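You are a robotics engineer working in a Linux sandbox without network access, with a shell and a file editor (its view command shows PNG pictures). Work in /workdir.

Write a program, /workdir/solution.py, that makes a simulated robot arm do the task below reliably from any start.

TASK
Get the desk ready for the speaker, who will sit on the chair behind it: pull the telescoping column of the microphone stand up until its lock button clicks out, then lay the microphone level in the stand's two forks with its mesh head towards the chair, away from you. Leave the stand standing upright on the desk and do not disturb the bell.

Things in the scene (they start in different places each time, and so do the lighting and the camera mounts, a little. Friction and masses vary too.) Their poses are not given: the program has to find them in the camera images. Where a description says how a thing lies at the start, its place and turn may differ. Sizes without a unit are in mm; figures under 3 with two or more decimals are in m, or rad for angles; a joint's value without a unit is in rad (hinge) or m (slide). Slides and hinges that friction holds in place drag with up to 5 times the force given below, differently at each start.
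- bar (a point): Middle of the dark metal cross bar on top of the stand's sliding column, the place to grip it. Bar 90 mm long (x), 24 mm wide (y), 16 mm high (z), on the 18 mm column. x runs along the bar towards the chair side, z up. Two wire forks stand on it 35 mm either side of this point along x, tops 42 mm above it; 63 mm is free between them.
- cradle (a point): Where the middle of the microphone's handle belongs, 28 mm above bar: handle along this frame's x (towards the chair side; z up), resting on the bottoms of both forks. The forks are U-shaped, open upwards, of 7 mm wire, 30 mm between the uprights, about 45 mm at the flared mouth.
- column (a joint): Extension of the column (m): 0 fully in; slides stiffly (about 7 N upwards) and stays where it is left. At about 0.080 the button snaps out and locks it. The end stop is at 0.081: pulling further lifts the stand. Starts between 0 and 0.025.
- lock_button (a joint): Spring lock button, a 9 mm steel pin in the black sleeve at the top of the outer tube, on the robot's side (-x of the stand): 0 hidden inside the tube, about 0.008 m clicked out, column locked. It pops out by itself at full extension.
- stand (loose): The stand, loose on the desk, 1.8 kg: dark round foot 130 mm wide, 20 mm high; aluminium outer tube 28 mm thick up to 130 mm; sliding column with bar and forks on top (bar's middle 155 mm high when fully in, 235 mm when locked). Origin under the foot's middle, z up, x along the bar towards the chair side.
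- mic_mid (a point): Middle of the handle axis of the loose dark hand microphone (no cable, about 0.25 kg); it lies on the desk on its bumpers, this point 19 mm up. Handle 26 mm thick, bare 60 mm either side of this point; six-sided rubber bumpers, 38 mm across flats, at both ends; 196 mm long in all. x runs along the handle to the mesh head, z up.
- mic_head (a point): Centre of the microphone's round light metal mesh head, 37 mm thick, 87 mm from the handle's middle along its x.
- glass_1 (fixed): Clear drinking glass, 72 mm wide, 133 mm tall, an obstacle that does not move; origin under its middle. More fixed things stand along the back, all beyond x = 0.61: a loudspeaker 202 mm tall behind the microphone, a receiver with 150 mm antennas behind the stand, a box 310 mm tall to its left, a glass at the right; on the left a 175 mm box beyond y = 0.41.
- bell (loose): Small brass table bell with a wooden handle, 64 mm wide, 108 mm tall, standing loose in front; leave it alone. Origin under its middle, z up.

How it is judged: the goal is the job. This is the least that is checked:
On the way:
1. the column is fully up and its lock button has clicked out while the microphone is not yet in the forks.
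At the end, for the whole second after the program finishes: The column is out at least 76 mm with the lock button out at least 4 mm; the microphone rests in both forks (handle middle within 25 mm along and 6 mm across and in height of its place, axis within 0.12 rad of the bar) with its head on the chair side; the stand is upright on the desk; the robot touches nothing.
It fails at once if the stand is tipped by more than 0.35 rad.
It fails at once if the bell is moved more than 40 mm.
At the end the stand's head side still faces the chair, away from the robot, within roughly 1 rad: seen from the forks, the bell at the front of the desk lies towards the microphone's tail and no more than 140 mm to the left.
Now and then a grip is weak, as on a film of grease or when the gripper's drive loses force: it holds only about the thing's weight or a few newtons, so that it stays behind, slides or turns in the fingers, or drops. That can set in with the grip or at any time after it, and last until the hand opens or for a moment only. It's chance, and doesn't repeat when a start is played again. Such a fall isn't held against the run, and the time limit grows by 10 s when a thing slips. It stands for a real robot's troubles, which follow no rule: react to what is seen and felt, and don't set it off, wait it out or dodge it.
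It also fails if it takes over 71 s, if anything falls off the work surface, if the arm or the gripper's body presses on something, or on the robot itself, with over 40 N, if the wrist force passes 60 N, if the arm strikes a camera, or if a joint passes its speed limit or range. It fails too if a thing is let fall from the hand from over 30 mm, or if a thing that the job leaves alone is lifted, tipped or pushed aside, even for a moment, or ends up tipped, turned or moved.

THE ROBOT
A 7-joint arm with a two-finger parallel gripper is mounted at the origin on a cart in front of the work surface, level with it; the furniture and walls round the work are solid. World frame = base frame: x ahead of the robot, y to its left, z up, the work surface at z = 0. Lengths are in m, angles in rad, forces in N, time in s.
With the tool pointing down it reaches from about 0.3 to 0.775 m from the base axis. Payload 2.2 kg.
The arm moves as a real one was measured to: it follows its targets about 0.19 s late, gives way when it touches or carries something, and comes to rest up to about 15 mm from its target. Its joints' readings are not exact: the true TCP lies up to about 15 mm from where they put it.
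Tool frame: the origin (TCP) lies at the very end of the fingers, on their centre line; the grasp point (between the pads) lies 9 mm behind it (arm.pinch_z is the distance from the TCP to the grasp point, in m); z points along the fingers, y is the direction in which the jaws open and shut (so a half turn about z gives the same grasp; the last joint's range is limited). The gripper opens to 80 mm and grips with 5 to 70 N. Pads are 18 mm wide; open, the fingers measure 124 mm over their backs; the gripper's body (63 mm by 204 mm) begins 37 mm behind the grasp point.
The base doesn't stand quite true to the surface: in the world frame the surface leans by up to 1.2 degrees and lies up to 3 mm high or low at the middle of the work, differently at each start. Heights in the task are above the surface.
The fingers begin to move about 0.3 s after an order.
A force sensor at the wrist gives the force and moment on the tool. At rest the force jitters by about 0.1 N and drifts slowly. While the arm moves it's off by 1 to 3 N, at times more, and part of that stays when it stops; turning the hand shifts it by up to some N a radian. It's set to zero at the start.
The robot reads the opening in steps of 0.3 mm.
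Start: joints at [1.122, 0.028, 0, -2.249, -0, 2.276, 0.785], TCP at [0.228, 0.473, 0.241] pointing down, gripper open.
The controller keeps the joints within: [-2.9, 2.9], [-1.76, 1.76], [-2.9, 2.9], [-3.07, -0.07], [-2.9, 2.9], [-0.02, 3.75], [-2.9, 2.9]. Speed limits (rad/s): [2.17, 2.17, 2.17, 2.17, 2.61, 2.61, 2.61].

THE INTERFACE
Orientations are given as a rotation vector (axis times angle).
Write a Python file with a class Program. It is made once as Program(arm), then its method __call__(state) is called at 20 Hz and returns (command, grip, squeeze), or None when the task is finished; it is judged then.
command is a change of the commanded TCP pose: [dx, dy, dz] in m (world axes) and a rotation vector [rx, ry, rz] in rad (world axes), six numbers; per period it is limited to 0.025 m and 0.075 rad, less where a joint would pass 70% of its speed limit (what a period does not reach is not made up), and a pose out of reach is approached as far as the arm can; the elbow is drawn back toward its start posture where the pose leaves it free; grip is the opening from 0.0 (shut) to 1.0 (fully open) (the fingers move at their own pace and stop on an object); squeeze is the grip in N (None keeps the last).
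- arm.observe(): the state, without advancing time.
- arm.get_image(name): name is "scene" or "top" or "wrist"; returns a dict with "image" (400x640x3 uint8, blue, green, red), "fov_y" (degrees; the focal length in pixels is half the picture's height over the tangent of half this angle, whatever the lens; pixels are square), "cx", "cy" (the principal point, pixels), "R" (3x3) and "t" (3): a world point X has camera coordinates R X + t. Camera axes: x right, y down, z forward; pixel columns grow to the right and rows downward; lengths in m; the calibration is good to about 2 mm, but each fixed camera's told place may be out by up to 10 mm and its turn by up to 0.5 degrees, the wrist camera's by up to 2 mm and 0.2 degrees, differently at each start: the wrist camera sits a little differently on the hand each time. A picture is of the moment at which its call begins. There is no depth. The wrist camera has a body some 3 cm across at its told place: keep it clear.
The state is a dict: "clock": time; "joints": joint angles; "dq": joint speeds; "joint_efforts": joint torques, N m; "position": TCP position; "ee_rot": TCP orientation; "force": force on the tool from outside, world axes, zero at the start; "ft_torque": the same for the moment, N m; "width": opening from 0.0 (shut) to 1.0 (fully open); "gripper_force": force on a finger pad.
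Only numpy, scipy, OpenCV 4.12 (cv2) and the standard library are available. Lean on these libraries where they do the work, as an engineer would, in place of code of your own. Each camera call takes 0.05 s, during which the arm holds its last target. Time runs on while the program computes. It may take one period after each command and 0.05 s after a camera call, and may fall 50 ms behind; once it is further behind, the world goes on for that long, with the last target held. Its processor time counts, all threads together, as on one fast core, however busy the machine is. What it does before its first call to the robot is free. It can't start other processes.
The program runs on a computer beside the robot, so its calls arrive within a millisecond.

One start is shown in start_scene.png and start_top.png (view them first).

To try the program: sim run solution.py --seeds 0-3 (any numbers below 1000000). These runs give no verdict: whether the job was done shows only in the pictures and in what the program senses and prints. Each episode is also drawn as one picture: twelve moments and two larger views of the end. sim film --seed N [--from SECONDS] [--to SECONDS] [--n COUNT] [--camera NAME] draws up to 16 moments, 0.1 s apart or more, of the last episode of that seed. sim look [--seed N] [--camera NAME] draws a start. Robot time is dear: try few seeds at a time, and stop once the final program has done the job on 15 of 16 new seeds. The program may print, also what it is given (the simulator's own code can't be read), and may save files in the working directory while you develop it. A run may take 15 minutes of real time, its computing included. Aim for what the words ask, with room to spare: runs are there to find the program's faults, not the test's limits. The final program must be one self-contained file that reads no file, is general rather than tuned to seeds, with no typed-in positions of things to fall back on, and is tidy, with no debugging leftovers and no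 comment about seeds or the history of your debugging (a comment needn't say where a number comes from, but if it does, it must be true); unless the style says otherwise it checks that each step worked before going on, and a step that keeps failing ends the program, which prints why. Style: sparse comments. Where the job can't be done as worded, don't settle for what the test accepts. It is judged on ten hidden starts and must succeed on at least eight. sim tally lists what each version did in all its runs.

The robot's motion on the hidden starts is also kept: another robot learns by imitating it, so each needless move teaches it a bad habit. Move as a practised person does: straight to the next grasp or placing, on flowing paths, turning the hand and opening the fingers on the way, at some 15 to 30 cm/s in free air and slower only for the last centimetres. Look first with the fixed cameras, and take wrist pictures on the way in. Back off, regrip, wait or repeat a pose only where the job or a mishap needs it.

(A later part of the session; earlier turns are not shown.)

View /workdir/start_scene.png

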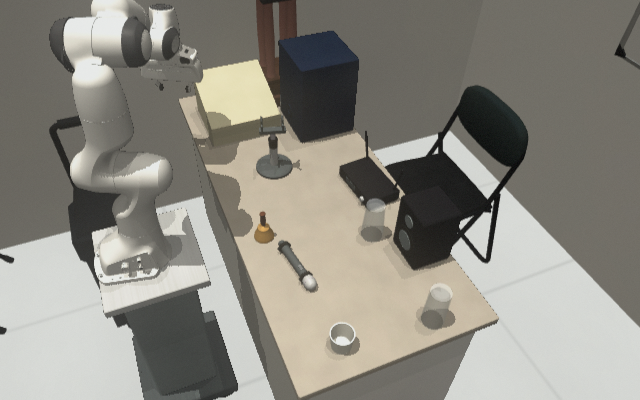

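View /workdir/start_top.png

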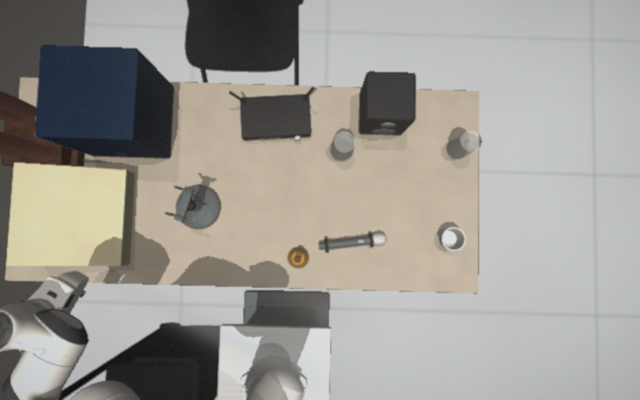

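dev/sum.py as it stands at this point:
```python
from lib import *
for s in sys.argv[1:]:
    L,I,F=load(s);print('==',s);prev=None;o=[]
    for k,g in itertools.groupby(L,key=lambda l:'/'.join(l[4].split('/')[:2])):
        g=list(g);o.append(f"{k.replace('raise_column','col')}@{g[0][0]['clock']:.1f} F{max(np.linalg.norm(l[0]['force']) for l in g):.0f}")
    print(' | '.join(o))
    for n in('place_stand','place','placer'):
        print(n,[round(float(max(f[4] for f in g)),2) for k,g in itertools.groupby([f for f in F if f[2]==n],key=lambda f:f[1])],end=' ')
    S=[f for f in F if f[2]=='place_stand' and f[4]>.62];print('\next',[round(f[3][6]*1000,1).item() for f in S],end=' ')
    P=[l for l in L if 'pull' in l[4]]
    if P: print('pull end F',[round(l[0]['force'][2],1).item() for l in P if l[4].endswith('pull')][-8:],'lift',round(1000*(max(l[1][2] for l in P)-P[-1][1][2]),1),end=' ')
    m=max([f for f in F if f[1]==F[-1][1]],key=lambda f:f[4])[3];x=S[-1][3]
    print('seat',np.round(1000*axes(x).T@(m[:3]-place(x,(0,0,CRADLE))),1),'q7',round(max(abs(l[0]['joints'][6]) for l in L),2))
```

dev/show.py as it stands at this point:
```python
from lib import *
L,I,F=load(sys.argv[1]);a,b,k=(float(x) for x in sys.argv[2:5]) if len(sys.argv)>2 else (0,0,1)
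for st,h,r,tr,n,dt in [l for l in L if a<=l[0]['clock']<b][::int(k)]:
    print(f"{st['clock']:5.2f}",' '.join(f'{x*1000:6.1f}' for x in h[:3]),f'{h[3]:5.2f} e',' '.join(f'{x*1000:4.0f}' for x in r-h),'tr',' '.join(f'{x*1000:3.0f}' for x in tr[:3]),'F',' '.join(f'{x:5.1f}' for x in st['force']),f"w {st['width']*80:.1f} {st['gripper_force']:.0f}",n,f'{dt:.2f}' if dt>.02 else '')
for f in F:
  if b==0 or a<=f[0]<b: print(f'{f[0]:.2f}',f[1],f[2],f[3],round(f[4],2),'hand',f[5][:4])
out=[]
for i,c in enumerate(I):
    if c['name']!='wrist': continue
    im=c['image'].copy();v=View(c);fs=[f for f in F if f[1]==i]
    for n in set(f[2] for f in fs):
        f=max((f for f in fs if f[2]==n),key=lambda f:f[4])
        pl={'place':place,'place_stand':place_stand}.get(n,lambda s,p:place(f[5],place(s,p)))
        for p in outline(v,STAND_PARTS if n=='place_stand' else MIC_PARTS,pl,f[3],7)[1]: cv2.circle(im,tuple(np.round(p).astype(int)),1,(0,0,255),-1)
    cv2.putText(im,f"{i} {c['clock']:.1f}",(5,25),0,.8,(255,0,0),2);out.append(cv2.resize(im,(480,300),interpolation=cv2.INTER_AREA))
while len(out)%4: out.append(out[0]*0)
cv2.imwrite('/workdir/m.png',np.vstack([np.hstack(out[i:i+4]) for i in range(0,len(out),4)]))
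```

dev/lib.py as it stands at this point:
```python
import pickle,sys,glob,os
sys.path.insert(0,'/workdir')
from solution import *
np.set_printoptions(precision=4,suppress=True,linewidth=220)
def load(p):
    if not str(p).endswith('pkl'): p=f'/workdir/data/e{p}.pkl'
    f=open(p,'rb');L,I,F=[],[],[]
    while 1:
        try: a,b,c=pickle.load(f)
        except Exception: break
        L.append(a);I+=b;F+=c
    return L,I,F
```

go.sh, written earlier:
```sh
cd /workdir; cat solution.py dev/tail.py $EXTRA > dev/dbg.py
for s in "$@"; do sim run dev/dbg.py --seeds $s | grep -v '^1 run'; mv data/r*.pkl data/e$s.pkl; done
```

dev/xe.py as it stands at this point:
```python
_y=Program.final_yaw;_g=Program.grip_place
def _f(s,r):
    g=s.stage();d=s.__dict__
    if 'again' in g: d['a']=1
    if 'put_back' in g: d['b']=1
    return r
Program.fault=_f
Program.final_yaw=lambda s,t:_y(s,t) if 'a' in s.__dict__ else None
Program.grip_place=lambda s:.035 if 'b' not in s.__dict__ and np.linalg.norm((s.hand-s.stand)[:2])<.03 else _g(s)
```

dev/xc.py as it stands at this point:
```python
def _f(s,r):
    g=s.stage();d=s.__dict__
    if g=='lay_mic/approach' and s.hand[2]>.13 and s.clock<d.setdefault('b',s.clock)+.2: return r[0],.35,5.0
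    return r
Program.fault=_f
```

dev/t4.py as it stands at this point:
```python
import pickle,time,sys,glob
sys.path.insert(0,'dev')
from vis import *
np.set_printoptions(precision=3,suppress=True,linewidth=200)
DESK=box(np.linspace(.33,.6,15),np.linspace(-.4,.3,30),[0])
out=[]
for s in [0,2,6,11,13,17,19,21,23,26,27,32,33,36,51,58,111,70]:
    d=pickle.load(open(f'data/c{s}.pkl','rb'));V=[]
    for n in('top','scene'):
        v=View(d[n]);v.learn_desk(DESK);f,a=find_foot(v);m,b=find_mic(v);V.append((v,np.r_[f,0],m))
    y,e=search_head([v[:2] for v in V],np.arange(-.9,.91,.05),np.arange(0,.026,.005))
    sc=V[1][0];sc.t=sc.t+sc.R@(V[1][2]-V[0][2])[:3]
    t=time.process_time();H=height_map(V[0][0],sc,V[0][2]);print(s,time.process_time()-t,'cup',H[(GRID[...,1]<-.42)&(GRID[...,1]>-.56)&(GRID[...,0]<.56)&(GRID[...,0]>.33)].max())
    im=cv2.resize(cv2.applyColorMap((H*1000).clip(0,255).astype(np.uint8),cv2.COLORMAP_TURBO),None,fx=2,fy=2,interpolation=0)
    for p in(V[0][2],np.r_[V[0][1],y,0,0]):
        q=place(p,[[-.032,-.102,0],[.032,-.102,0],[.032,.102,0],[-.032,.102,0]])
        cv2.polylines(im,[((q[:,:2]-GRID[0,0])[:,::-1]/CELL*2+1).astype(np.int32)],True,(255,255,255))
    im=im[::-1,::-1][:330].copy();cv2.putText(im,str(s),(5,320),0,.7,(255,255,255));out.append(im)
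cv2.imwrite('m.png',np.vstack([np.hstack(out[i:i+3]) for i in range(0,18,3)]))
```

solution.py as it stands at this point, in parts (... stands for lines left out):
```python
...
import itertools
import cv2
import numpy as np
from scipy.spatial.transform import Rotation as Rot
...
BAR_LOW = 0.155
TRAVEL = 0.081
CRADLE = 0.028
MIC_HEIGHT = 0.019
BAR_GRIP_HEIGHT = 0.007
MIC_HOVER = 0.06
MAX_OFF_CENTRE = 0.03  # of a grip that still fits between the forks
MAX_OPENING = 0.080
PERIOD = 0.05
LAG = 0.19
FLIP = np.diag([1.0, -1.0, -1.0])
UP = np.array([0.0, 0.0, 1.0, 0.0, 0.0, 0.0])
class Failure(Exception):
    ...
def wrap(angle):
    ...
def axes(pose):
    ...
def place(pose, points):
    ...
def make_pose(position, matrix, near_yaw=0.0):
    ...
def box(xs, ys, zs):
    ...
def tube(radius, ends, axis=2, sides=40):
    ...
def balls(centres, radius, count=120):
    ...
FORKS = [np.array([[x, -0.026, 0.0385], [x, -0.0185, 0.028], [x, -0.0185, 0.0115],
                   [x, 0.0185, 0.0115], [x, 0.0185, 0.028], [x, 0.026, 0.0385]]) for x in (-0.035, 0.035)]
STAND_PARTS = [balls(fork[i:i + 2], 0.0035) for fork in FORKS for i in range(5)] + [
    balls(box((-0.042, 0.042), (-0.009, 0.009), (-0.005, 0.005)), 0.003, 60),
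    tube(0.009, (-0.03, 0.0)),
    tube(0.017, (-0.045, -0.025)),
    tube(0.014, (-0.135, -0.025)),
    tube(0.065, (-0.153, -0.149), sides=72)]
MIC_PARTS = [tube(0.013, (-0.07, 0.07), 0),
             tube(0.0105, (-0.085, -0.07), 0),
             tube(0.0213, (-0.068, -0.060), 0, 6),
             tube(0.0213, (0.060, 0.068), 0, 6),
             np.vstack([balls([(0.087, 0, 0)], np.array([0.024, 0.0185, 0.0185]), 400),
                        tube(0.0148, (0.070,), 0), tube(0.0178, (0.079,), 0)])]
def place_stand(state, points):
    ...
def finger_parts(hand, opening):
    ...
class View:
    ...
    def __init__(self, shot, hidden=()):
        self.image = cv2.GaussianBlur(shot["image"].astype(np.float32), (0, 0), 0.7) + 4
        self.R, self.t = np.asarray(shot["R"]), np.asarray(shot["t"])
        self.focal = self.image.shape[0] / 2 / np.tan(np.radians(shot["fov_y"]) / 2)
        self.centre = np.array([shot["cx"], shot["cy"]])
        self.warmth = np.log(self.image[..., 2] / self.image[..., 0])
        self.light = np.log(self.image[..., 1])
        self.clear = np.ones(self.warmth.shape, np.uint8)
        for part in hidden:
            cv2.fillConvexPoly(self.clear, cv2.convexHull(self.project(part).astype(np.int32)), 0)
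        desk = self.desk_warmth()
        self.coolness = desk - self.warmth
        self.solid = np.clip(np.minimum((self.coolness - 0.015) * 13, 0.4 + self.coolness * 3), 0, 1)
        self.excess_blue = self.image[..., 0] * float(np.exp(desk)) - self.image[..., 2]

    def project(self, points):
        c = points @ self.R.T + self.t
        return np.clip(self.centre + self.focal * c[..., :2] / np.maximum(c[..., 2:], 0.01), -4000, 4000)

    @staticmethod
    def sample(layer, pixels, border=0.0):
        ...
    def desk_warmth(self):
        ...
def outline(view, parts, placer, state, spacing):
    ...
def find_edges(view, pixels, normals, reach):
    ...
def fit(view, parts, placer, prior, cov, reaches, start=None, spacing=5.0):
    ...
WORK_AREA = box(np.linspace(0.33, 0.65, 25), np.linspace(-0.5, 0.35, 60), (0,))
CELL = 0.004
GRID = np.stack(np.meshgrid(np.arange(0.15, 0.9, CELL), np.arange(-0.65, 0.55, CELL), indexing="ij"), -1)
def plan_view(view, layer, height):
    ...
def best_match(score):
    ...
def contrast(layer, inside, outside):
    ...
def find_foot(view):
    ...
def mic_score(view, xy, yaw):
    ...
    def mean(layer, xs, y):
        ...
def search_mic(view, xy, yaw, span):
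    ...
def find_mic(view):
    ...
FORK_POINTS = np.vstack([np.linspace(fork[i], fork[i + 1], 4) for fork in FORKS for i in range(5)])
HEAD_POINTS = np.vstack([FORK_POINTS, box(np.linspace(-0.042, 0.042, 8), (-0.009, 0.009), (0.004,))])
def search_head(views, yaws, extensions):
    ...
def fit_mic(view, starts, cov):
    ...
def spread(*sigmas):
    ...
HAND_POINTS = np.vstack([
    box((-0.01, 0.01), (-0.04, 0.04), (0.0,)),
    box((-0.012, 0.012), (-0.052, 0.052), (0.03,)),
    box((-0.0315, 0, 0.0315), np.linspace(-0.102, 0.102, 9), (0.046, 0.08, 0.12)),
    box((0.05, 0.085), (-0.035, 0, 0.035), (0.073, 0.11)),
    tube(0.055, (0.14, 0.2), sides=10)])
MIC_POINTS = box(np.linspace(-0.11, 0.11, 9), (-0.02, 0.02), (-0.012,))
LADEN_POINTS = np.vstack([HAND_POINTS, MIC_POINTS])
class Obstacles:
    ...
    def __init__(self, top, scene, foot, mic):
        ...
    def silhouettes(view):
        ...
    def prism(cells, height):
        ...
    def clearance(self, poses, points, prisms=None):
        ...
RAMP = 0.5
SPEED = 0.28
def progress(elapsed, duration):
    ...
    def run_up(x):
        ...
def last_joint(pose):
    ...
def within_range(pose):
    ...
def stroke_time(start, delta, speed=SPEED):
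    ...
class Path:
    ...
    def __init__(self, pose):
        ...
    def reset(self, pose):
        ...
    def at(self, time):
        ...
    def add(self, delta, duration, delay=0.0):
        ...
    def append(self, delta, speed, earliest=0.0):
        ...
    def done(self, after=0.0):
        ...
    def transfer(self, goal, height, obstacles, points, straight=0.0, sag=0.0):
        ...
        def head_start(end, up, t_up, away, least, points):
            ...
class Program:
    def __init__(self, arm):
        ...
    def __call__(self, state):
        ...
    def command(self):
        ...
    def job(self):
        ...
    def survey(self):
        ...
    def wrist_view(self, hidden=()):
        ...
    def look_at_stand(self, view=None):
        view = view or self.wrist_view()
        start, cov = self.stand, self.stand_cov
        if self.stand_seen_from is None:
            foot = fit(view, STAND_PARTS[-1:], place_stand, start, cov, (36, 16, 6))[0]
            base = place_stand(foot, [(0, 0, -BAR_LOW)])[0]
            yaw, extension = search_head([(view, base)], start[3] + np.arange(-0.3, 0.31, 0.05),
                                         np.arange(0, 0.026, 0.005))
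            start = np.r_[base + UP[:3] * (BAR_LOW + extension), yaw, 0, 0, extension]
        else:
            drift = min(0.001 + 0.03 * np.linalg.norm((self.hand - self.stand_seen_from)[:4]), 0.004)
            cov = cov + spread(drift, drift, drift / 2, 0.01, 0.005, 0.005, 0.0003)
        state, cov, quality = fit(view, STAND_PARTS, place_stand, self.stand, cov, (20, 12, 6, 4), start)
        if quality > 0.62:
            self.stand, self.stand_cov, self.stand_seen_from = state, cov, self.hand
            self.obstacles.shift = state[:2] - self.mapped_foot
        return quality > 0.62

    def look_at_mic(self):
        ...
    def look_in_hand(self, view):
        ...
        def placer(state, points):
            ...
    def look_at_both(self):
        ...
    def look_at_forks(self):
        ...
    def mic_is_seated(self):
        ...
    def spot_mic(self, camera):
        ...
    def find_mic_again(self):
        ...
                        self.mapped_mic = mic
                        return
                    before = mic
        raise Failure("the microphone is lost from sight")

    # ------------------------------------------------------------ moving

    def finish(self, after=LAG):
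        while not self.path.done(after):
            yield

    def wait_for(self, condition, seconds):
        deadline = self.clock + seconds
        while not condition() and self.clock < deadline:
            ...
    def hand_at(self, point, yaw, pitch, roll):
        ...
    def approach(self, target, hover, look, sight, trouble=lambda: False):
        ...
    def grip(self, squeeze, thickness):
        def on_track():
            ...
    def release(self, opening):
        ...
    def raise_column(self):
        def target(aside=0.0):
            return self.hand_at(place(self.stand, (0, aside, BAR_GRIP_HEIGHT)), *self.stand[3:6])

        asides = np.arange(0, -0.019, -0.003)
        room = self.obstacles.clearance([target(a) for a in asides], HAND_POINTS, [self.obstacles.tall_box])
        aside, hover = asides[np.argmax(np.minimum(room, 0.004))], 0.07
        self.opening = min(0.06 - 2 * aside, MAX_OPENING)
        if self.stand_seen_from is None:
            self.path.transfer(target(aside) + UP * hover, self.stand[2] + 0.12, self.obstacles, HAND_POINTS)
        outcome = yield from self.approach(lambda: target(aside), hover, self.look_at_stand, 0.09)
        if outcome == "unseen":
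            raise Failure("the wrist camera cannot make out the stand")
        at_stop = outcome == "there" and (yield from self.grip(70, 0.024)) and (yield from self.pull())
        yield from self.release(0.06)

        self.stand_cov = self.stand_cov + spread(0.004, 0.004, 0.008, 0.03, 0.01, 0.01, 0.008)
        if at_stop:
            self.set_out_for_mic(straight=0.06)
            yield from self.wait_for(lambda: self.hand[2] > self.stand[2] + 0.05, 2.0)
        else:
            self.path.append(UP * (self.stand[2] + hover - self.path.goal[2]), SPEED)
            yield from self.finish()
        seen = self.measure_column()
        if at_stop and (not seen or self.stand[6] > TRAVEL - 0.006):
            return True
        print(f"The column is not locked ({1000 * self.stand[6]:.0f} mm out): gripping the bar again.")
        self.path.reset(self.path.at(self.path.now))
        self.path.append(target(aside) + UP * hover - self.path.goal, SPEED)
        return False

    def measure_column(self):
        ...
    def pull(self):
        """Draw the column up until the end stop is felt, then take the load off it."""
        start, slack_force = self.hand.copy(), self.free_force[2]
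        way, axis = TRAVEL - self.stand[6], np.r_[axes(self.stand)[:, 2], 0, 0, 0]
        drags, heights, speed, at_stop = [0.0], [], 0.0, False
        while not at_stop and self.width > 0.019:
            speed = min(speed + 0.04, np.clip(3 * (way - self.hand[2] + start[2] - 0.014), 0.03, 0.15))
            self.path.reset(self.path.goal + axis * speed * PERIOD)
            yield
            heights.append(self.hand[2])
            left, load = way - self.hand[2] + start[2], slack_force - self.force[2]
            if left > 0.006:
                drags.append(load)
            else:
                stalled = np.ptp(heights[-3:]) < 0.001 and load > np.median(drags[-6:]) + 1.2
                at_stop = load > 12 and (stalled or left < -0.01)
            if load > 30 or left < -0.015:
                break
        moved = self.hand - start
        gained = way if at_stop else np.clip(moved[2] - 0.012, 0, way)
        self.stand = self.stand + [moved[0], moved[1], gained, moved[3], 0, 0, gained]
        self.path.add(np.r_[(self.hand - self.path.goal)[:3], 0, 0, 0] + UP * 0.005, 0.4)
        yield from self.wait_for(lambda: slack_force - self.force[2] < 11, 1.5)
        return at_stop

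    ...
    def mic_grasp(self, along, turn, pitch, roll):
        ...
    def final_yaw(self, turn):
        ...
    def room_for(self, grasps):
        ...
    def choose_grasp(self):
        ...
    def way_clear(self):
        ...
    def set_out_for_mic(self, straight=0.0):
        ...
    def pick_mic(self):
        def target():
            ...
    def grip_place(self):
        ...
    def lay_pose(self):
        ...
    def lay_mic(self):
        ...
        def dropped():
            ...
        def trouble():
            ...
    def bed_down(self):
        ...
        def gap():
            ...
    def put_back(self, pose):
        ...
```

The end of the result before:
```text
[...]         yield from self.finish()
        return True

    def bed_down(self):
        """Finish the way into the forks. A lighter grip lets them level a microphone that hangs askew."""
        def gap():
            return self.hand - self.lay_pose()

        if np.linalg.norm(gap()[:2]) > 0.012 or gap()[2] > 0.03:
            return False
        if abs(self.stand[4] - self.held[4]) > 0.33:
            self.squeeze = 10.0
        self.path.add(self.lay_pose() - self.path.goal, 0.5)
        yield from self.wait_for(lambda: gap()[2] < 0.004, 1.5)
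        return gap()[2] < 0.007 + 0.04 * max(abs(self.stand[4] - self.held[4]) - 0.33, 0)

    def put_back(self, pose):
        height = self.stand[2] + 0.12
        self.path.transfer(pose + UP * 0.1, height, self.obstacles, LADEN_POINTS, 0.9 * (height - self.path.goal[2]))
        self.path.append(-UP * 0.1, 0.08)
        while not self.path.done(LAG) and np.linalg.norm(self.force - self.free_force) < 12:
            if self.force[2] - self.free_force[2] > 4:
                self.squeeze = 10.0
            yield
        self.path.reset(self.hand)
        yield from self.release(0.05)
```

```bash
cd /workdir; python3 - <<'E'
s=open('solution.py').read()
def rep(a,b):
    global s
    assert s.count(a)==1,(a,s.count(a)); s=s.replace(a,b)
rep("= [0.0], [], 0.0, False","= [], [], 0.0, False")
rep("""            if left > 0.006:
                drags.append(load)
            else:
                stalled = np.ptp(heights[-3:]) < 0.001 and load > np.median(drags[-6:]) + 1.2
                at_stop = load > 12 and (stalled or left < -0.01)
""","""            sliding = np.ptp(heights[-3:]) > 0.0013
            if sliding and left > 0.006:
                drags.append(load)
            # The drag can be nearly the stand's weight: the stop shows as a stall at a slightly higher load.
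            drag = max(np.median(drags[-6:]), np.median(drags) - 1) if len(drags) > 5 else np.inf
            stalled = left < 0.006 and not sliding and load > drag + 1.2
            at_stop = load > 12 and (stalled or left < -0.009)
""")
rep("np.arange(-0.3, 0.31, 0.05)","np.arange(-0.4, 0.41, 0.05)")
rep("0.005, 0.005, 0.0003)","0.005, 0.005, 0.001)")
rep("    def finish(self, after=LAG):\n        while not self.path.done(after):","    def finish(self):\n        while not self.path.done(LAG):")
rep("""        def target(aside=0.0):""","""        def target(aside):""")
open('solution.py','w').write(s)
E
sed -i 's/(s.hand-s.stand)\[:2\]/s.hand[:2]-s.stand[:2]/' dev/xe.py
sed 's/s.hand\[2\]>.13/np.linalg.norm(s.hand[:2]-s.stand[:2])<.2/' dev/xc.py > dev/xf.py
cat >> dev/xf.py <<'E'
def _f2(s,r):
    d=s.__dict__
    if 'release' in s.stage(): d['z']=1
    if 'z' not in d and s.stage().endswith('pull') and s.hand[2]-s.stand[2]+s.stand[6]>.05: return r[0],r[1],5.0
    return _f(s,r)
Program.fault=_f2
E
EXTRA=dev/xe.py bash dev/go.sh 8; EXTRA=dev/xf.py bash dev/go.sh 9 10; python3 dev/sum.py 8 9 10
```

```text
seed 8: ran (40.5 s)
  peaks (forces smoothed over 0.04 s; joint_speed as a share of its limit): {'wrist_N': 17.9, 'joint_speed': 0.45}
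  printed:
    The microphone cannot be taken as it lies: shifting it first.
    The microphone slid in the fingers: putting it back for a new grip.
    Done: the column is locked and the microphone lies in the forks.
    grasp [ 0.     -3.1416  0.      0.    ] stand [ 0.4918  0.1022  0.2362  0.3441  0.0002 -0.0223  0.0803]
seed 8 drawn, picture: /workdir/pics/film_39_8.png
seed 9: ran (32.95 s, 0.05 s of it while the program computed)
  peaks (forces smoothed over 0.04 s; joint_speed as a share of its limit): {'wrist_N': 17.55, 'joint_speed': 0.35}
  printed:
    The column is not locked (54 mm out): gripping the bar again.
    The microphone slipped out of the fingers.
    Done: the column is locked and the microphone lies in the forks.
    grasp [ 0.      3.1416 -0.3     0.3   ] stand [ 0.5896  0.1631  0.2335  0.332   0.0047 -0.0335  0.081 ]
seed 9 drawn, picture: /workdir/pics/film_40_9.png
seed 10: ran (33.05 s)
  peaks (forces smoothed over 0.04 s; joint_speed as a share of its limit): {'wrist_N': 17.74, 'joint_speed': 0.59}
  printed:
    The column is not locked (53 mm out): gripping the bar again.
    The microphone slipped out of the fingers.
    Done: the column is locked and the microphone lies in the forks.
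    grasp [0.     3.1416 0.     0.3   ] stand [ 0.5423  0.0018  0.2389 -0.4238 -0.0066 -0.0192  0.0802]
seed 10 drawn, picture: /workdir/pics/film_41_10.png
== 8
@0.0 F0 | col/approach@0.1 F2 | col/grip@3.7 F3 | col/pull@4.5 F18 | col/release@6.3 F6 | col/wait_for@6.8 F2 | pick_mic/approach@7.5 F3 | pick_mic/grip@10.7 F2 | pick_mic/finish@11.6 F7 | pick_mic/release@12.8 F2 | find_mic_again/finish@13.2 F3 | find_mic_again@14.6 F2 | pick_mic/approach@14.8 F3 | pick_mic/grip@16.6 F2 | lay_mic/approach@17.6 F4 | lay_mic/put_back@21.6 F15 | find_mic_again/finish@28.1 F3 | find_mic_again@29.4 F2 | pick_mic/approach@29.6 F3 | pick_mic/grip@31.4 F2 | lay_mic/approach@32.4 F5 | lay_mic/release@37.6 F3 | lay_mic/finish@38.1 F3 | @39.1 F2
place_stand [0.93, 1.0, 0.96, 0.99, 0.9, 0.89, 0.99, 0.9, 0.92, 1.0, 1.0] place [0.95, 0.96, 0.97, 0.98, 0.96, 0.95, 0.95, 0.94, 0.97, 0.97, 0.96, 0.95, 0.96, 0.97, 0.98, 0.97, 0.88] placer [0.92, 0.92, 0.91, 0.9, 0.96, 0.93, 0.91, 0.93, 0.92, 0.92, 0.97, 0.91, 0.9, 0.85] 
ext [9.1, 8.9, 8.9, 9.1, 79.6, 80.2, 80.1, 80.8, 80.7, 80.6, 80.3] pull end F [-15.6, -15.5, -14.4, -17.0, -17.2, -17.7, -17.7, -17.7] lift 3.9 seat [ 1.2 -1.5  2.1] q7 2.5
== 9
@0.0 F0 | col/approach@0.2 F2 | col/grip@3.8 F6 | col/pull@4.6 F17 | col/release@5.5 F2 | col/finish@6.2 F2 | col/approach@7.1 F1 | col/grip@8.7 F5 | col/pull@9.5 F18 | col/release@12.1 F7 | col/wait_for@12.6 F1 | pick_mic/approach@13.2 F2 | pick_mic/grip@16.9 F10 | lay_mic/approach@17.8 F9 | find_mic_again/finish@20.6 F2 | find_mic_again@20.9 F1 | pick_mic/approach@21.2 F3 | pick_mic/grip@24.4 F2 | lay_mic/approach@25.1 F5 | lay_mic/bed_down@28.6 F8 | lay_mic/release@30.1 F8 | lay_mic/finish@30.5 F2 | @31.6 F1
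place_stand [0.98, 1.0, 1.0, 1.0, 1.0, 1.0, 1.0, 1.0, 1.0, 0.98, 0.89, 0.98, 0.0, 1.0] place [0.74, 0.78, 0.83, 0.85, 0.18, 0.76, 0.79, 0.81, 0.81, 0.72] placer [0.67, 0.32, 0.31, 0.46, 0.47, 0.5, 0.51, 0.52] 
ext [18.8, 18.0, 18.0, 17.8, 54.3, 54.2, 54.0, 53.8, 53.5, 81.6, 80.4, 80.8, 81.0] pull end F [-15.4, -15.8, -15.6, -15.5, -13.9, -14.1, -16.9, -17.3] lift 1.6 seat [ 3.3 -1.1  0.6] q7 2.4
== 10
@0.0 F0 | col/approach@0.1 F2 | col/grip@4.1 F6 | col/pull@4.9 F18 | col/release@5.8 F2 | col/finish@6.6 F2 | col/approach@7.5 F1 | col/grip@9.1 F4 | col/pull@9.8 F18 | col/release@12.4 F10 | col/wait_for@12.9 F1 | pick_mic/approach@13.6 F2 | pick_mic/grip@16.9 F1 | lay_mic/approach@17.8 F7 | lay_mic/release@20.2 F2 | lay_mic/finish@20.9 F0 | find_mic_again/finish@21.2 F1 | find_mic_again@21.6 F0 | pick_mic/approach@21.8 F2 | pick_mic/grip@24.9 F1 | lay_mic/approach@25.7 F5 | lay_mic/release@30.2 F1 | lay_mic/finish@30.7 F2 | @31.7 F0
place_stand [1.0, 1.0, 1.0, 1.0, 1.0, 1.0, 1.0, 1.0, 1.0, 1.0, 0.94, 1.0, 0.95, 1.0] place [0.94, 0.93, 0.96, 0.98, 0.95, 0.32, 0.97, 0.97, 0.97, 0.96, 0.96, 0.97, 0.97, 0.82] placer [0.92, 0.8, 0.42, 0.96, 0.94, 0.94, 0.94, 0.93, 0.87, 0.9, 0.95, 0.92, 0.93, 0.89, 0.89] 
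ext [7.4, 6.9, 6.7, 6.5, 53.0, 52.7, 52.6, 52.5, 52.4, 80.6, 80.6, 80.5, 80.2, 80.2] pull end F [-16.0, -16.0, -14.9, -14.6, -16.9, -17.2, -17.2, -17.6] lift 4.1 seat [ 1.9 -0.8  0.5] q7 1.89
```

```bash
cd /workdir; python3 dev/show.py 9 27.9 30.6 3 | cut -c1-150 | grep -v placer; python3 - <<'E'
import sys;sys.path.insert(0,'dev')
from lib import *
L,I,F=load(9)
for k,g in itertools.groupby([f for f in F if f[2]!='place_stand'],key=lambda f:f[1]):
    f=max(g,key=lambda f:f[4]);print(k,f[2],f[3],round(f[4],2))
n=len(I);o=[]
for i in(n-9,n-7,n-3,n-1):
    v=View(I[i],finger_parts(I[i]['hand'],I[i]['width']));o.append(cv2.resize(cv2.cvtColor(np.clip(60+v.coolness*600,0,255).astype(np.uint8),8),(480,300)))
cv2.imwrite('m.png',np.vstack([cv2.imread('m.png')[-1200:],np.hstack(o)]))
E
```

View /workdir/m.png

```text
27.90  582.9  162.3  314.0  3.44 e    9   -2  -18   34  -14   14 tr   1  -0  -1 F  -0.9   1.3  -2.6 w 25.6 43 lay_mic/approach 
28.05  585.3  161.9  297.3  3.46 e    7   -2  -17   18    7   19 tr   1  -0  -1 F  -1.2   0.8  -3.1 w 25.6 43 lay_mic/approach 
28.25  590.0  159.6  275.0  3.47 e    2    0  -12   14   17   22 tr   1  -0  -0 F  -0.8   0.6  -3.5 w 25.6 43 lay_mic/approach 
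28.40  591.4  163.4  265.9  3.48 e    1   -4  -14    8   11   26 tr   1  -0  -0 F  -1.1   3.1  -0.8 w 25.6 43 lay_mic/approach 
28.55  590.9  164.2  257.6  3.48 e    0    0    0    0    0    0 tr   1  -0  -0 F  -2.5   1.8   5.4 w 25.6 43 lay_mic/bed_down/wait_for 
28.70  591.1  164.1  257.6  3.48 e   -0   -1   -1    2    1   -2 tr   1  -0  -0 F  -1.9   1.2   2.2 w 26.1 10 lay_mic/bed_down/wait_for 
28.85  591.2  164.0  257.5  3.48 e    1   -3   -7    7    7    6 tr   1  -0  -0 F  -2.1   2.4   4.3 w 26.1 10 lay_mic/bed_down/wait_for 
29.00  591.2  163.9  257.4  3.48 e    1   -4  -10    7   11    8 tr   1  -0  -0 F  -2.1   2.5   6.3 w 26.1 10 lay_mic/bed_down/wait_for 
29.15  591.4  163.7  257.5  3.48 e    1   -4  -10    5   11    2 tr   1  -0  -0 F  -2.5   2.7   6.4 w 26.1 10 lay_mic/bed_down/wait_for 
29.30  591.5  163.6  257.6  3.48 e    1   -4  -10    4   11   -2 tr   1  -0  -0 F  -2.7   2.6   6.7 w 26.1 10 lay_mic/bed_down/wait_for 
29.45  591.5  163.6  257.6  3.48 e    1   -4  -10    4   11   -3 tr   1  -0  -0 F  -2.6   3.0   6.5 w 26.1 10 lay_mic/bed_down/wait_for 
29.60  591.5  163.5  257.6  3.48 e    1   -3  -10    3   11   -3 tr   1  -0  -0 F  -2.7   2.7   6.8 w 26.1 10 lay_mic/bed_down/wait_for 
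29.75  591.5  163.5  257.6  3.48 e    1   -3  -10    3   11   -3 tr   1  -0  -0 F  -2.9   2.9   6.7 w 26.1 10 lay_mic/bed_down/wait_for 
29.90  591.4  163.5  257.7  3.48 e    1   -3  -10    3   11   -3 tr   1  -0  -0 F  -2.7   3.0   6.6 w 26.1 10 lay_mic/bed_down/wait_for 
30.05  591.4  163.5  257.7  3.48 e    1   -3  -10    3   11   -3 tr   1  -0  -0 F  -2.6   2.9   6.6 w 26.1 10 lay_mic/release/wait_for 
30.20  591.4  163.5  257.7  3.48 e    1   -3  -10    3   11   -3 tr   1  -0  -0 F  -2.8   2.9   6.8 w 26.1 10 lay_mic/release/wait_for 
30.35  591.4  163.5  257.7  3.48 e    1   -3  -10    3   12   -3 tr   1  -0  -0 F  -2.7   2.9   6.9 w 26.1 10 lay_mic/release/wait_for 
30.50  592.2  160.2  254.1  3.48 e   -0   -0   -6    6   10   -7 tr   1  -0  -0 F  -0.7   0.5   0.1 w 37.0 0 lay_mic/finish 
28.10 30 place_stand [ 0.5896  0.1631  0.2335  0.332   0.0047 -0.0335  0.081 ] 1.0 hand [0.5864 0.1611 0.2912 3.4644]
12 place [ 0.4364 -0.3308  0.019  -2.52   -0.0177 -0.0004] 0.74
13 place [ 0.437  -0.3252  0.0218 -2.5185 -0.0442 -0.0008] 0.78
14 place [ 0.4386 -0.3208  0.0217 -2.5113 -0.0607  0.0053] 0.83
15 place [ 0.4403 -0.3187  0.0224 -2.5077 -0.0591  0.0123] 0.85
16 placer [ 0.001  -0.0008  0.0084  3.1347  0.0177  0.0131] 0.67
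17 placer [-0.0027 -0.0009  0.0074  3.1334  0.0368  0.0218] 0.32
18 placer [ 0.0444  0.0026 -0.0026  3.1342 -0.3153  0.0199] 0.31
19 place [ 0.7437 -0.152   0.0148 -0.7937 -0.0145  0.0017] 0.18
22 place [ 0.4172 -0.1328  0.0211 -1.602  -0.0307 -0.0019] 0.76
23 place [ 0.4162 -0.1288  0.0193 -1.5953 -0.0503  0.0001] 0.79
24 place [ 0.4162 -0.1246  0.0185 -1.5875 -0.0522 -0.0009] 0.81
25 place [ 0.4168 -0.1227  0.0188 -1.5837 -0.0368 -0.0011] 0.81
26 placer [ 0.0032 -0.0033  0.004   3.137  -0.408   0.334 ] 0.46
27 placer [ 0.0011 -0.0031  0.0034  3.1373 -0.4355  0.2942] 0.47
28 placer [ 0.01   -0.0032  0.0049  3.1358 -0.5806  0.3362] 0.5
29 placer [ 0.0091 -0.0037  0.008   3.1325 -0.5714  0.3582] 0.51
30 placer [ 0.0077 -0.0042  0.0109  3.1288 -0.5517  0.3692] 0.52
31 place [0.5929 0.1641 0.2621 0.2937 0.0015 0.3581] 0.72
```

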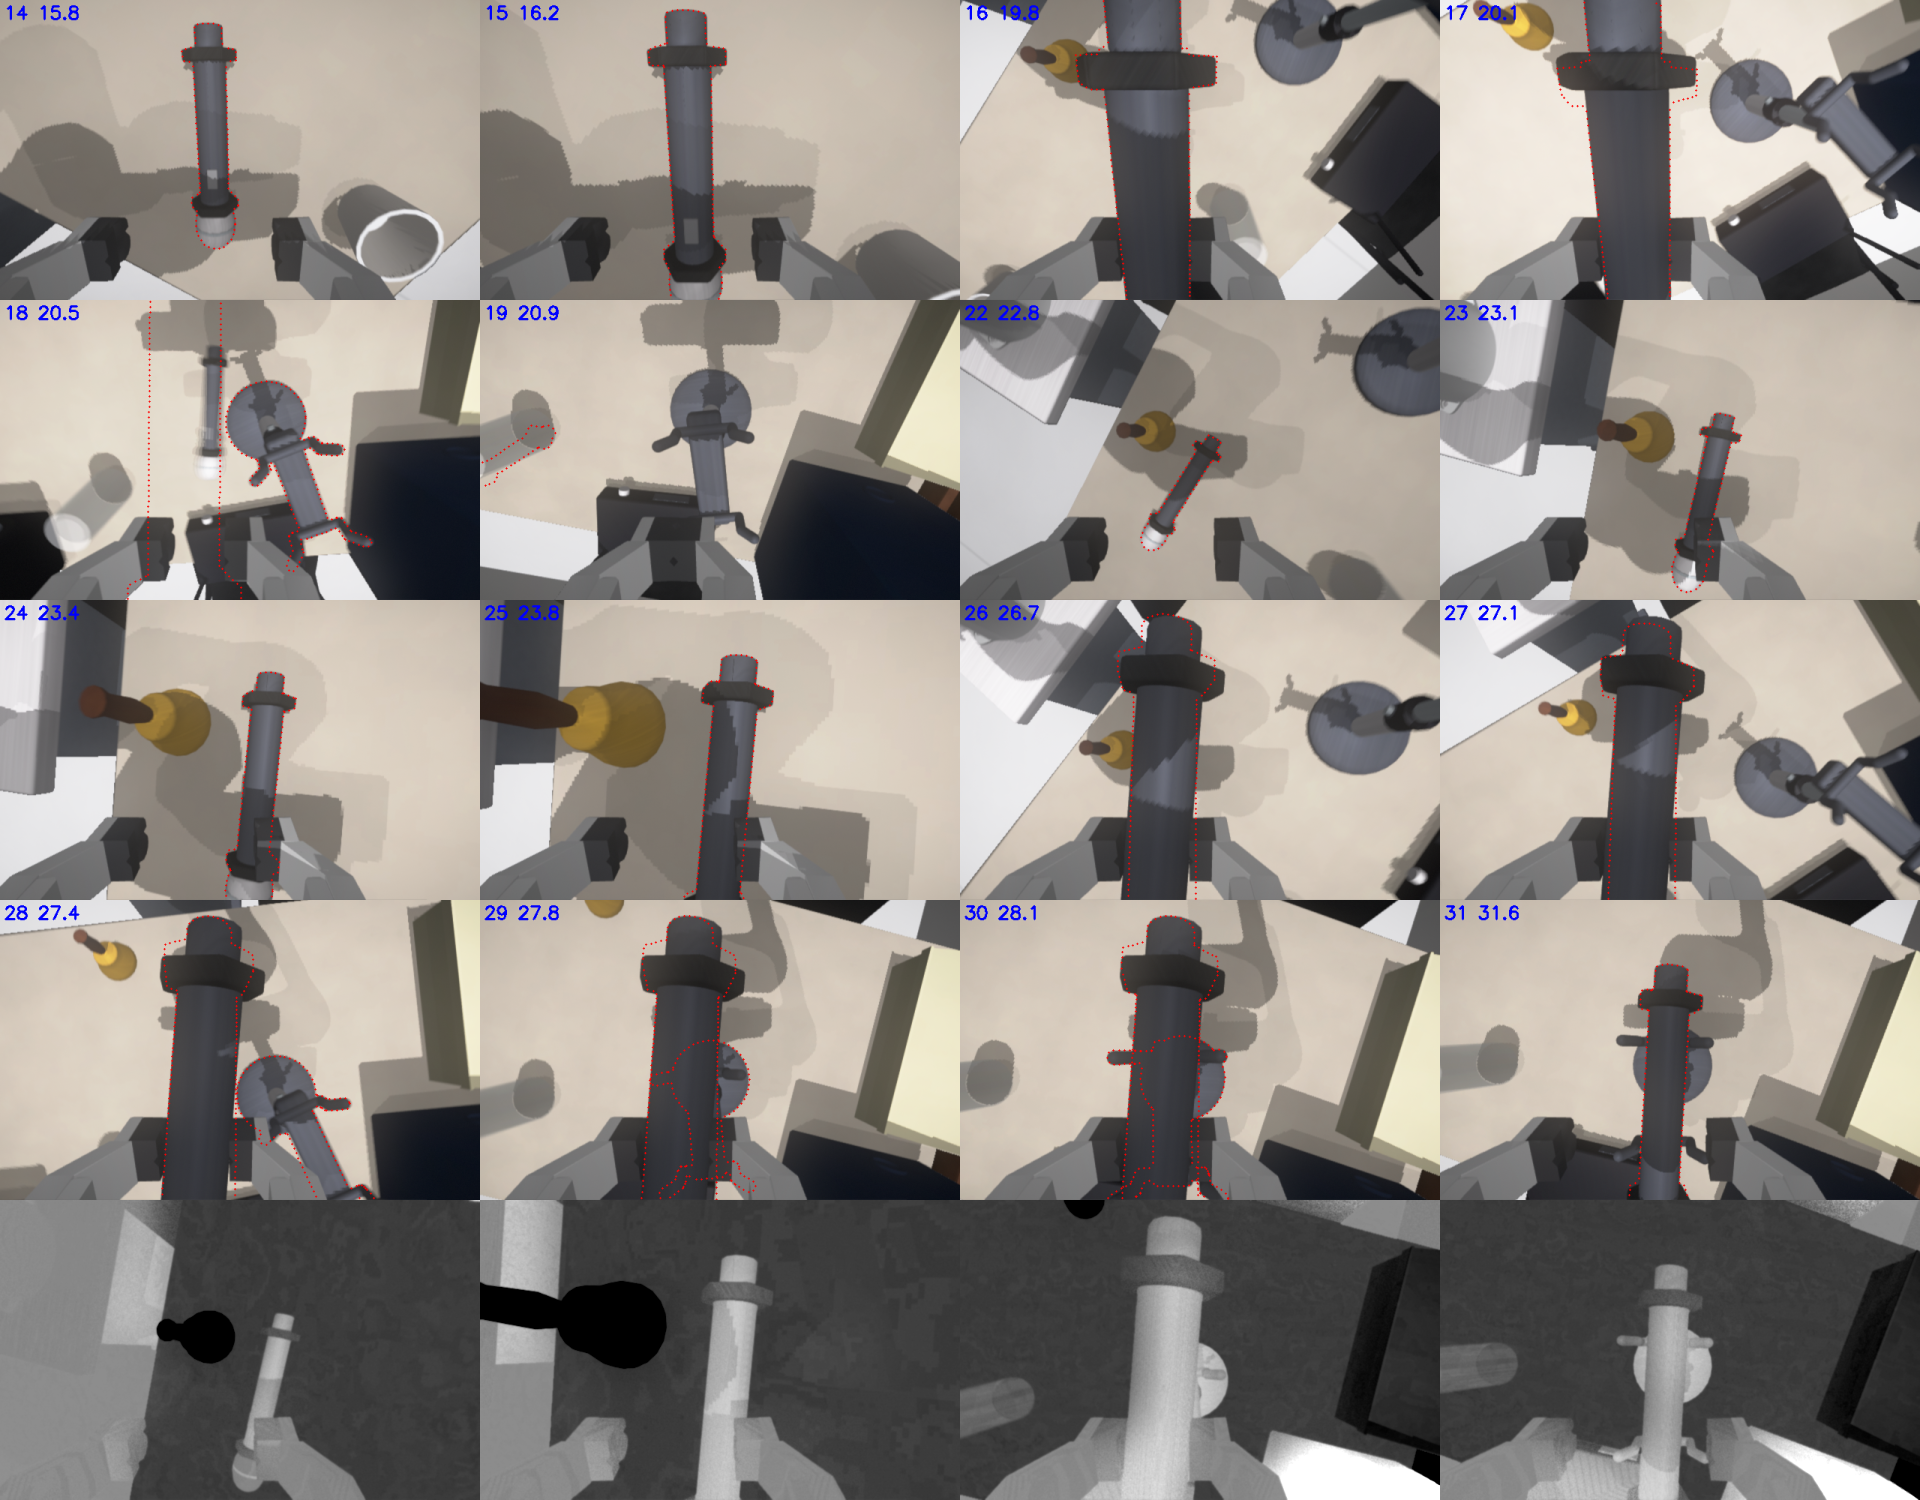

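```bash
cd /workdir; cat > dev/t11.py <<'E'
from lib import *
for s in (1,3,4,5,7,8,9,10,11,13,19,27,58,111):
    L,I,F=load(s);Q={};X=[]
    for (k,n),g in itertools.groupby(F,key=lambda f:(f[1],f[2])):
        f=max(g,key=lambda f:f[4]);c=I[k]
        if f[4]<.4 or (n=='place_stand' and c['width']<.03): continue
        v=View(c,finger_parts(c['hand'],c['width']))
        pl={'place':place,'place_stand':place_stand}.get(n,lambda s,p:place(f[5],place(s,p)))
        cov=spread(.01,.01,.01,.05,.02,.02,.01) if n=='place_stand' else spread(.015,.003,.003,.02,.2,.1)
        x,_,q=fit(v,STAND_PARTS if n=='place_stand' else MIC_PARTS,pl,f[3],cov,(30,14,6,4));Q.setdefault(n,[]).append(q)
        if n=='placer' and s==9: print(x,q)
        if n=='place_stand': e=x[6]
    print(s,{n:(round(float(np.mean(q)),2),round(float(min(q)),2)) for n,q in Q.items()},round(e,4))
E
python3 dev/t11.py; python3 - <<'E'
s=open('solution.py').read()
def rep(a,b):
    global s
    assert s.count(a)==1,(a,s.count(a)); s=s.replace(a,b)
i=s.index("        desk = self.desk_warmth()");j=s.index("    def project")
s=s[:i]+'''        desk = self.desk_warmth()
        self.coolness = desk - self.warmth
        desk_light = float(np.median(self.light[::4, ::4]))
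        black = np.clip((desk_light - self.light - 0.85) / 0.3, 0, 1)
        odd = self.coolness + 0.045 * black
        self.solid = np.clip(np.minimum((odd - 0.015) * 13, 0.4 + odd * 3), 0, 1)
        self.excess_blue = self.image[..., 0] * float(np.exp(desk)) - self.image[..., 2] + 3 * black

'''+s[j:]
open('solution.py','w').write(s)
E
python3 dev/t11.py; python3 - <<'E'
import sys;sys.path.insert(0,'dev')
from lib import *
for s in(0,2,19,36):
  d=pickle.load(open(f'data/c{s}.pkl','rb'));v=View(d['scene']);t=View(d['top'])
  m=(v.coolness>.025).astype(np.uint8);n,l,st,ce=cv2.connectedComponentsWithStats(m)
  k=min((k for k in range(1,n) if 300<st[k,4]<1200),key=lambda k:np.linalg.norm(ce[k]-v.project(np.array([.43,-.48,.03]))));M=l==k
  from scipy.optimize import differential_evolution as de
  def c(p):
    a=np.zeros_like(m);cv2.fillConvexPoly(a,cv2.convexHull((v.project(np.vstack([tube(p[2],(0,)),tube(p[3],(p[4],))])+[p[0],p[1],0])*16).astype(np.int32)),1,shift=4);return (a!=M).sum()
  r=de(c,[(.38,.52),(-.54,-.42),(.02,.04),(.03,.04),(.03,.12)],maxiter=60,seed=0);print(r.x,r.fun)
E
```

```text
1 {'place_stand': (1.0, 0.99), 'place': (0.94, 0.89), 'placer': (0.76, 0.7)} 0.0819
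3 {'place_stand': (1.0, 0.99), 'place': (0.96, 0.92), 'placer': (0.85, 0.74)} 0.081
4 {'place_stand': (0.99, 0.96), 'place': (0.87, 0.62), 'placer': (0.81, 0.6)} 0.0815
5 {'place_stand': (0.99, 0.97), 'place': (0.91, 0.84), 'placer': (0.87, 0.8)} 0.08
7 {'place_stand': (1.0, 0.99), 'place': (0.94, 0.83), 'placer': (0.95, 0.91)} 0.0805
8 {'place_stand': (0.96, 0.91), 'place': (0.95, 0.9), 'placer': (0.88, 0.7)} 0.0792
[ 0.0012 -0.0007  0.0077  3.1312  0.0318  0.0186] 0.65625
[-0.0006 -0.0014  0.0046  3.0639 -0.3098  0.3131] 0.8305084745762712
[-0.0008 -0.0015  0.0037  3.0658 -0.2942  0.3365] 0.760469011725293
[-0.0007 -0.0015  0.0046  3.0653 -0.3083  0.3187] 0.7122861586314152
[-0.0009 -0.0023  0.0077  3.0735 -0.3223  0.3035] 0.7201309328968903
[ 0.     -0.0033  0.0114  3.0849 -0.369   0.3843] 0.5792880258899676
9 {'place_stand': (1.0, 0.98), 'place': (0.78, 0.72), 'placer': (0.71, 0.58)} 0.0817
10 {'place_stand': (1.0, 1.0), 'place': (0.96, 0.83), 'placer': (0.89, 0.43)} 0.0806
11 {'place_stand': (0.93, 0.87), 'place': (0.86, 0.56), 'placer': (0.9, 0.87)} 0.0797
13 {'place_stand': (1.0, 0.99), 'place': (0.93, 0.91), 'placer': (0.84, 0.78)} 0.0812
19 {'place_stand': (0.89, 0.78), 'place': (0.91, 0.82), 'placer': (0.86, 0.79)} 0.0786
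27 {'place_stand': (0.98, 0.94), 'place': (0.94, 0.86), 'placer': (0.88, 0.87)} 0.0794
58 {'place_stand': (0.99, 0.97), 'place': (0.81, 0.54), 'placer': (0.83, 0.77)} 0.0802
111 {'place_stand': (1.0, 1.0), 'place': (0.84, 0.62), 'placer': (0.85, 0.68)} 0.0807
1 {'place_stand': (1.0, 0.99), 'place': (0.97, 0.94), 'placer': (0.83, 0.78)} 0.0818
3 {'place_stand': (1.0, 0.99), 'place': (0.97, 0.92), 'placer': (0.84, 0.76)} 0.081
4 {'place_stand': (0.99, 0.97), 'place': (0.93, 0.62), 'placer': (0.84, 0.64)} 0.0818
5 {'place_stand': (0.99, 0.98), 'place': (0.93, 0.83), 'placer': (0.86, 0.81)} 0.0807
7 {'place_stand': (1.0, 1.0), 'place': (0.97, 0.89), 'placer': (0.96, 0.93)} 0.0806
8 {'place_stand': (0.95, 0.9), 'place': (0.97, 0.9), 'placer': (0.88, 0.71)} 0.0797
[ 0.0012 -0.0007  0.0077  3.1311  0.0323  0.0165] 0.6640625
[-0.001  -0.0013  0.004   3.062  -0.297   0.2972] 0.9793103448275863
[-0.0011 -0.0014  0.0037  3.0635 -0.2902  0.317 ] 0.9696969696969697
[-0.001  -0.0014  0.0041  3.063  -0.3004  0.2954] 0.8881789137380192
[-0.0009 -0.0021  0.0059  3.072  -0.3104  0.3002] 0.8506493506493507
[-0.0009 -0.0023  0.007   3.0736 -0.3205  0.3214] 0.8475409836065574
9 {'place_stand': (0.99, 0.95), 'place': (0.91, 0.81), 'placer': (0.87, 0.66)} 0.0815
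10 {'place_stand': (1.0, 1.0), 'place': (0.97, 0.84), 'placer': (0.89, 0.4)} 0.0807
11 {'place_stand': (0.93, 0.87), 'place': (0.86, 0.55), 'placer': (0.88, 0.85)} 0.0797
13 {'place_stand': (1.0, 0.99), 'place': (0.96, 0.93), 'placer': (0.82, 0.72)} 0.0812
19 {'place_stand': (0.87, 0.78), 'place': (0.91, 0.82), 'placer': (0.87, 0.82)} 0.0792
27 {'place_stand': (0.98, 0.93), 'place': (0.94, 0.86), 'placer': (0.88, 0.86)} 0.08
58 {'place_stand': (0.99, 0.95), 'place': (0.83, 0.54), 'placer': (0.85, 0.81)} 0.0801
111 {'place_stand': (1.0, 1.0), 'place': (0.89, 0.61), 'placer': (0.86, 0.67)} 0.0808
[ 0.4668 -0.4993  0.0259  0.0335  0.061 ] 6.0
[ 0.4222 -0.4667  0.0248  0.0337  0.0612] 12.0
[ 0.4069 -0.4959  0.0267  0.0333  0.0558] 6.0
[ 0.4706 -0.4597  0.0254  0.0347  0.0637] 5.0
```

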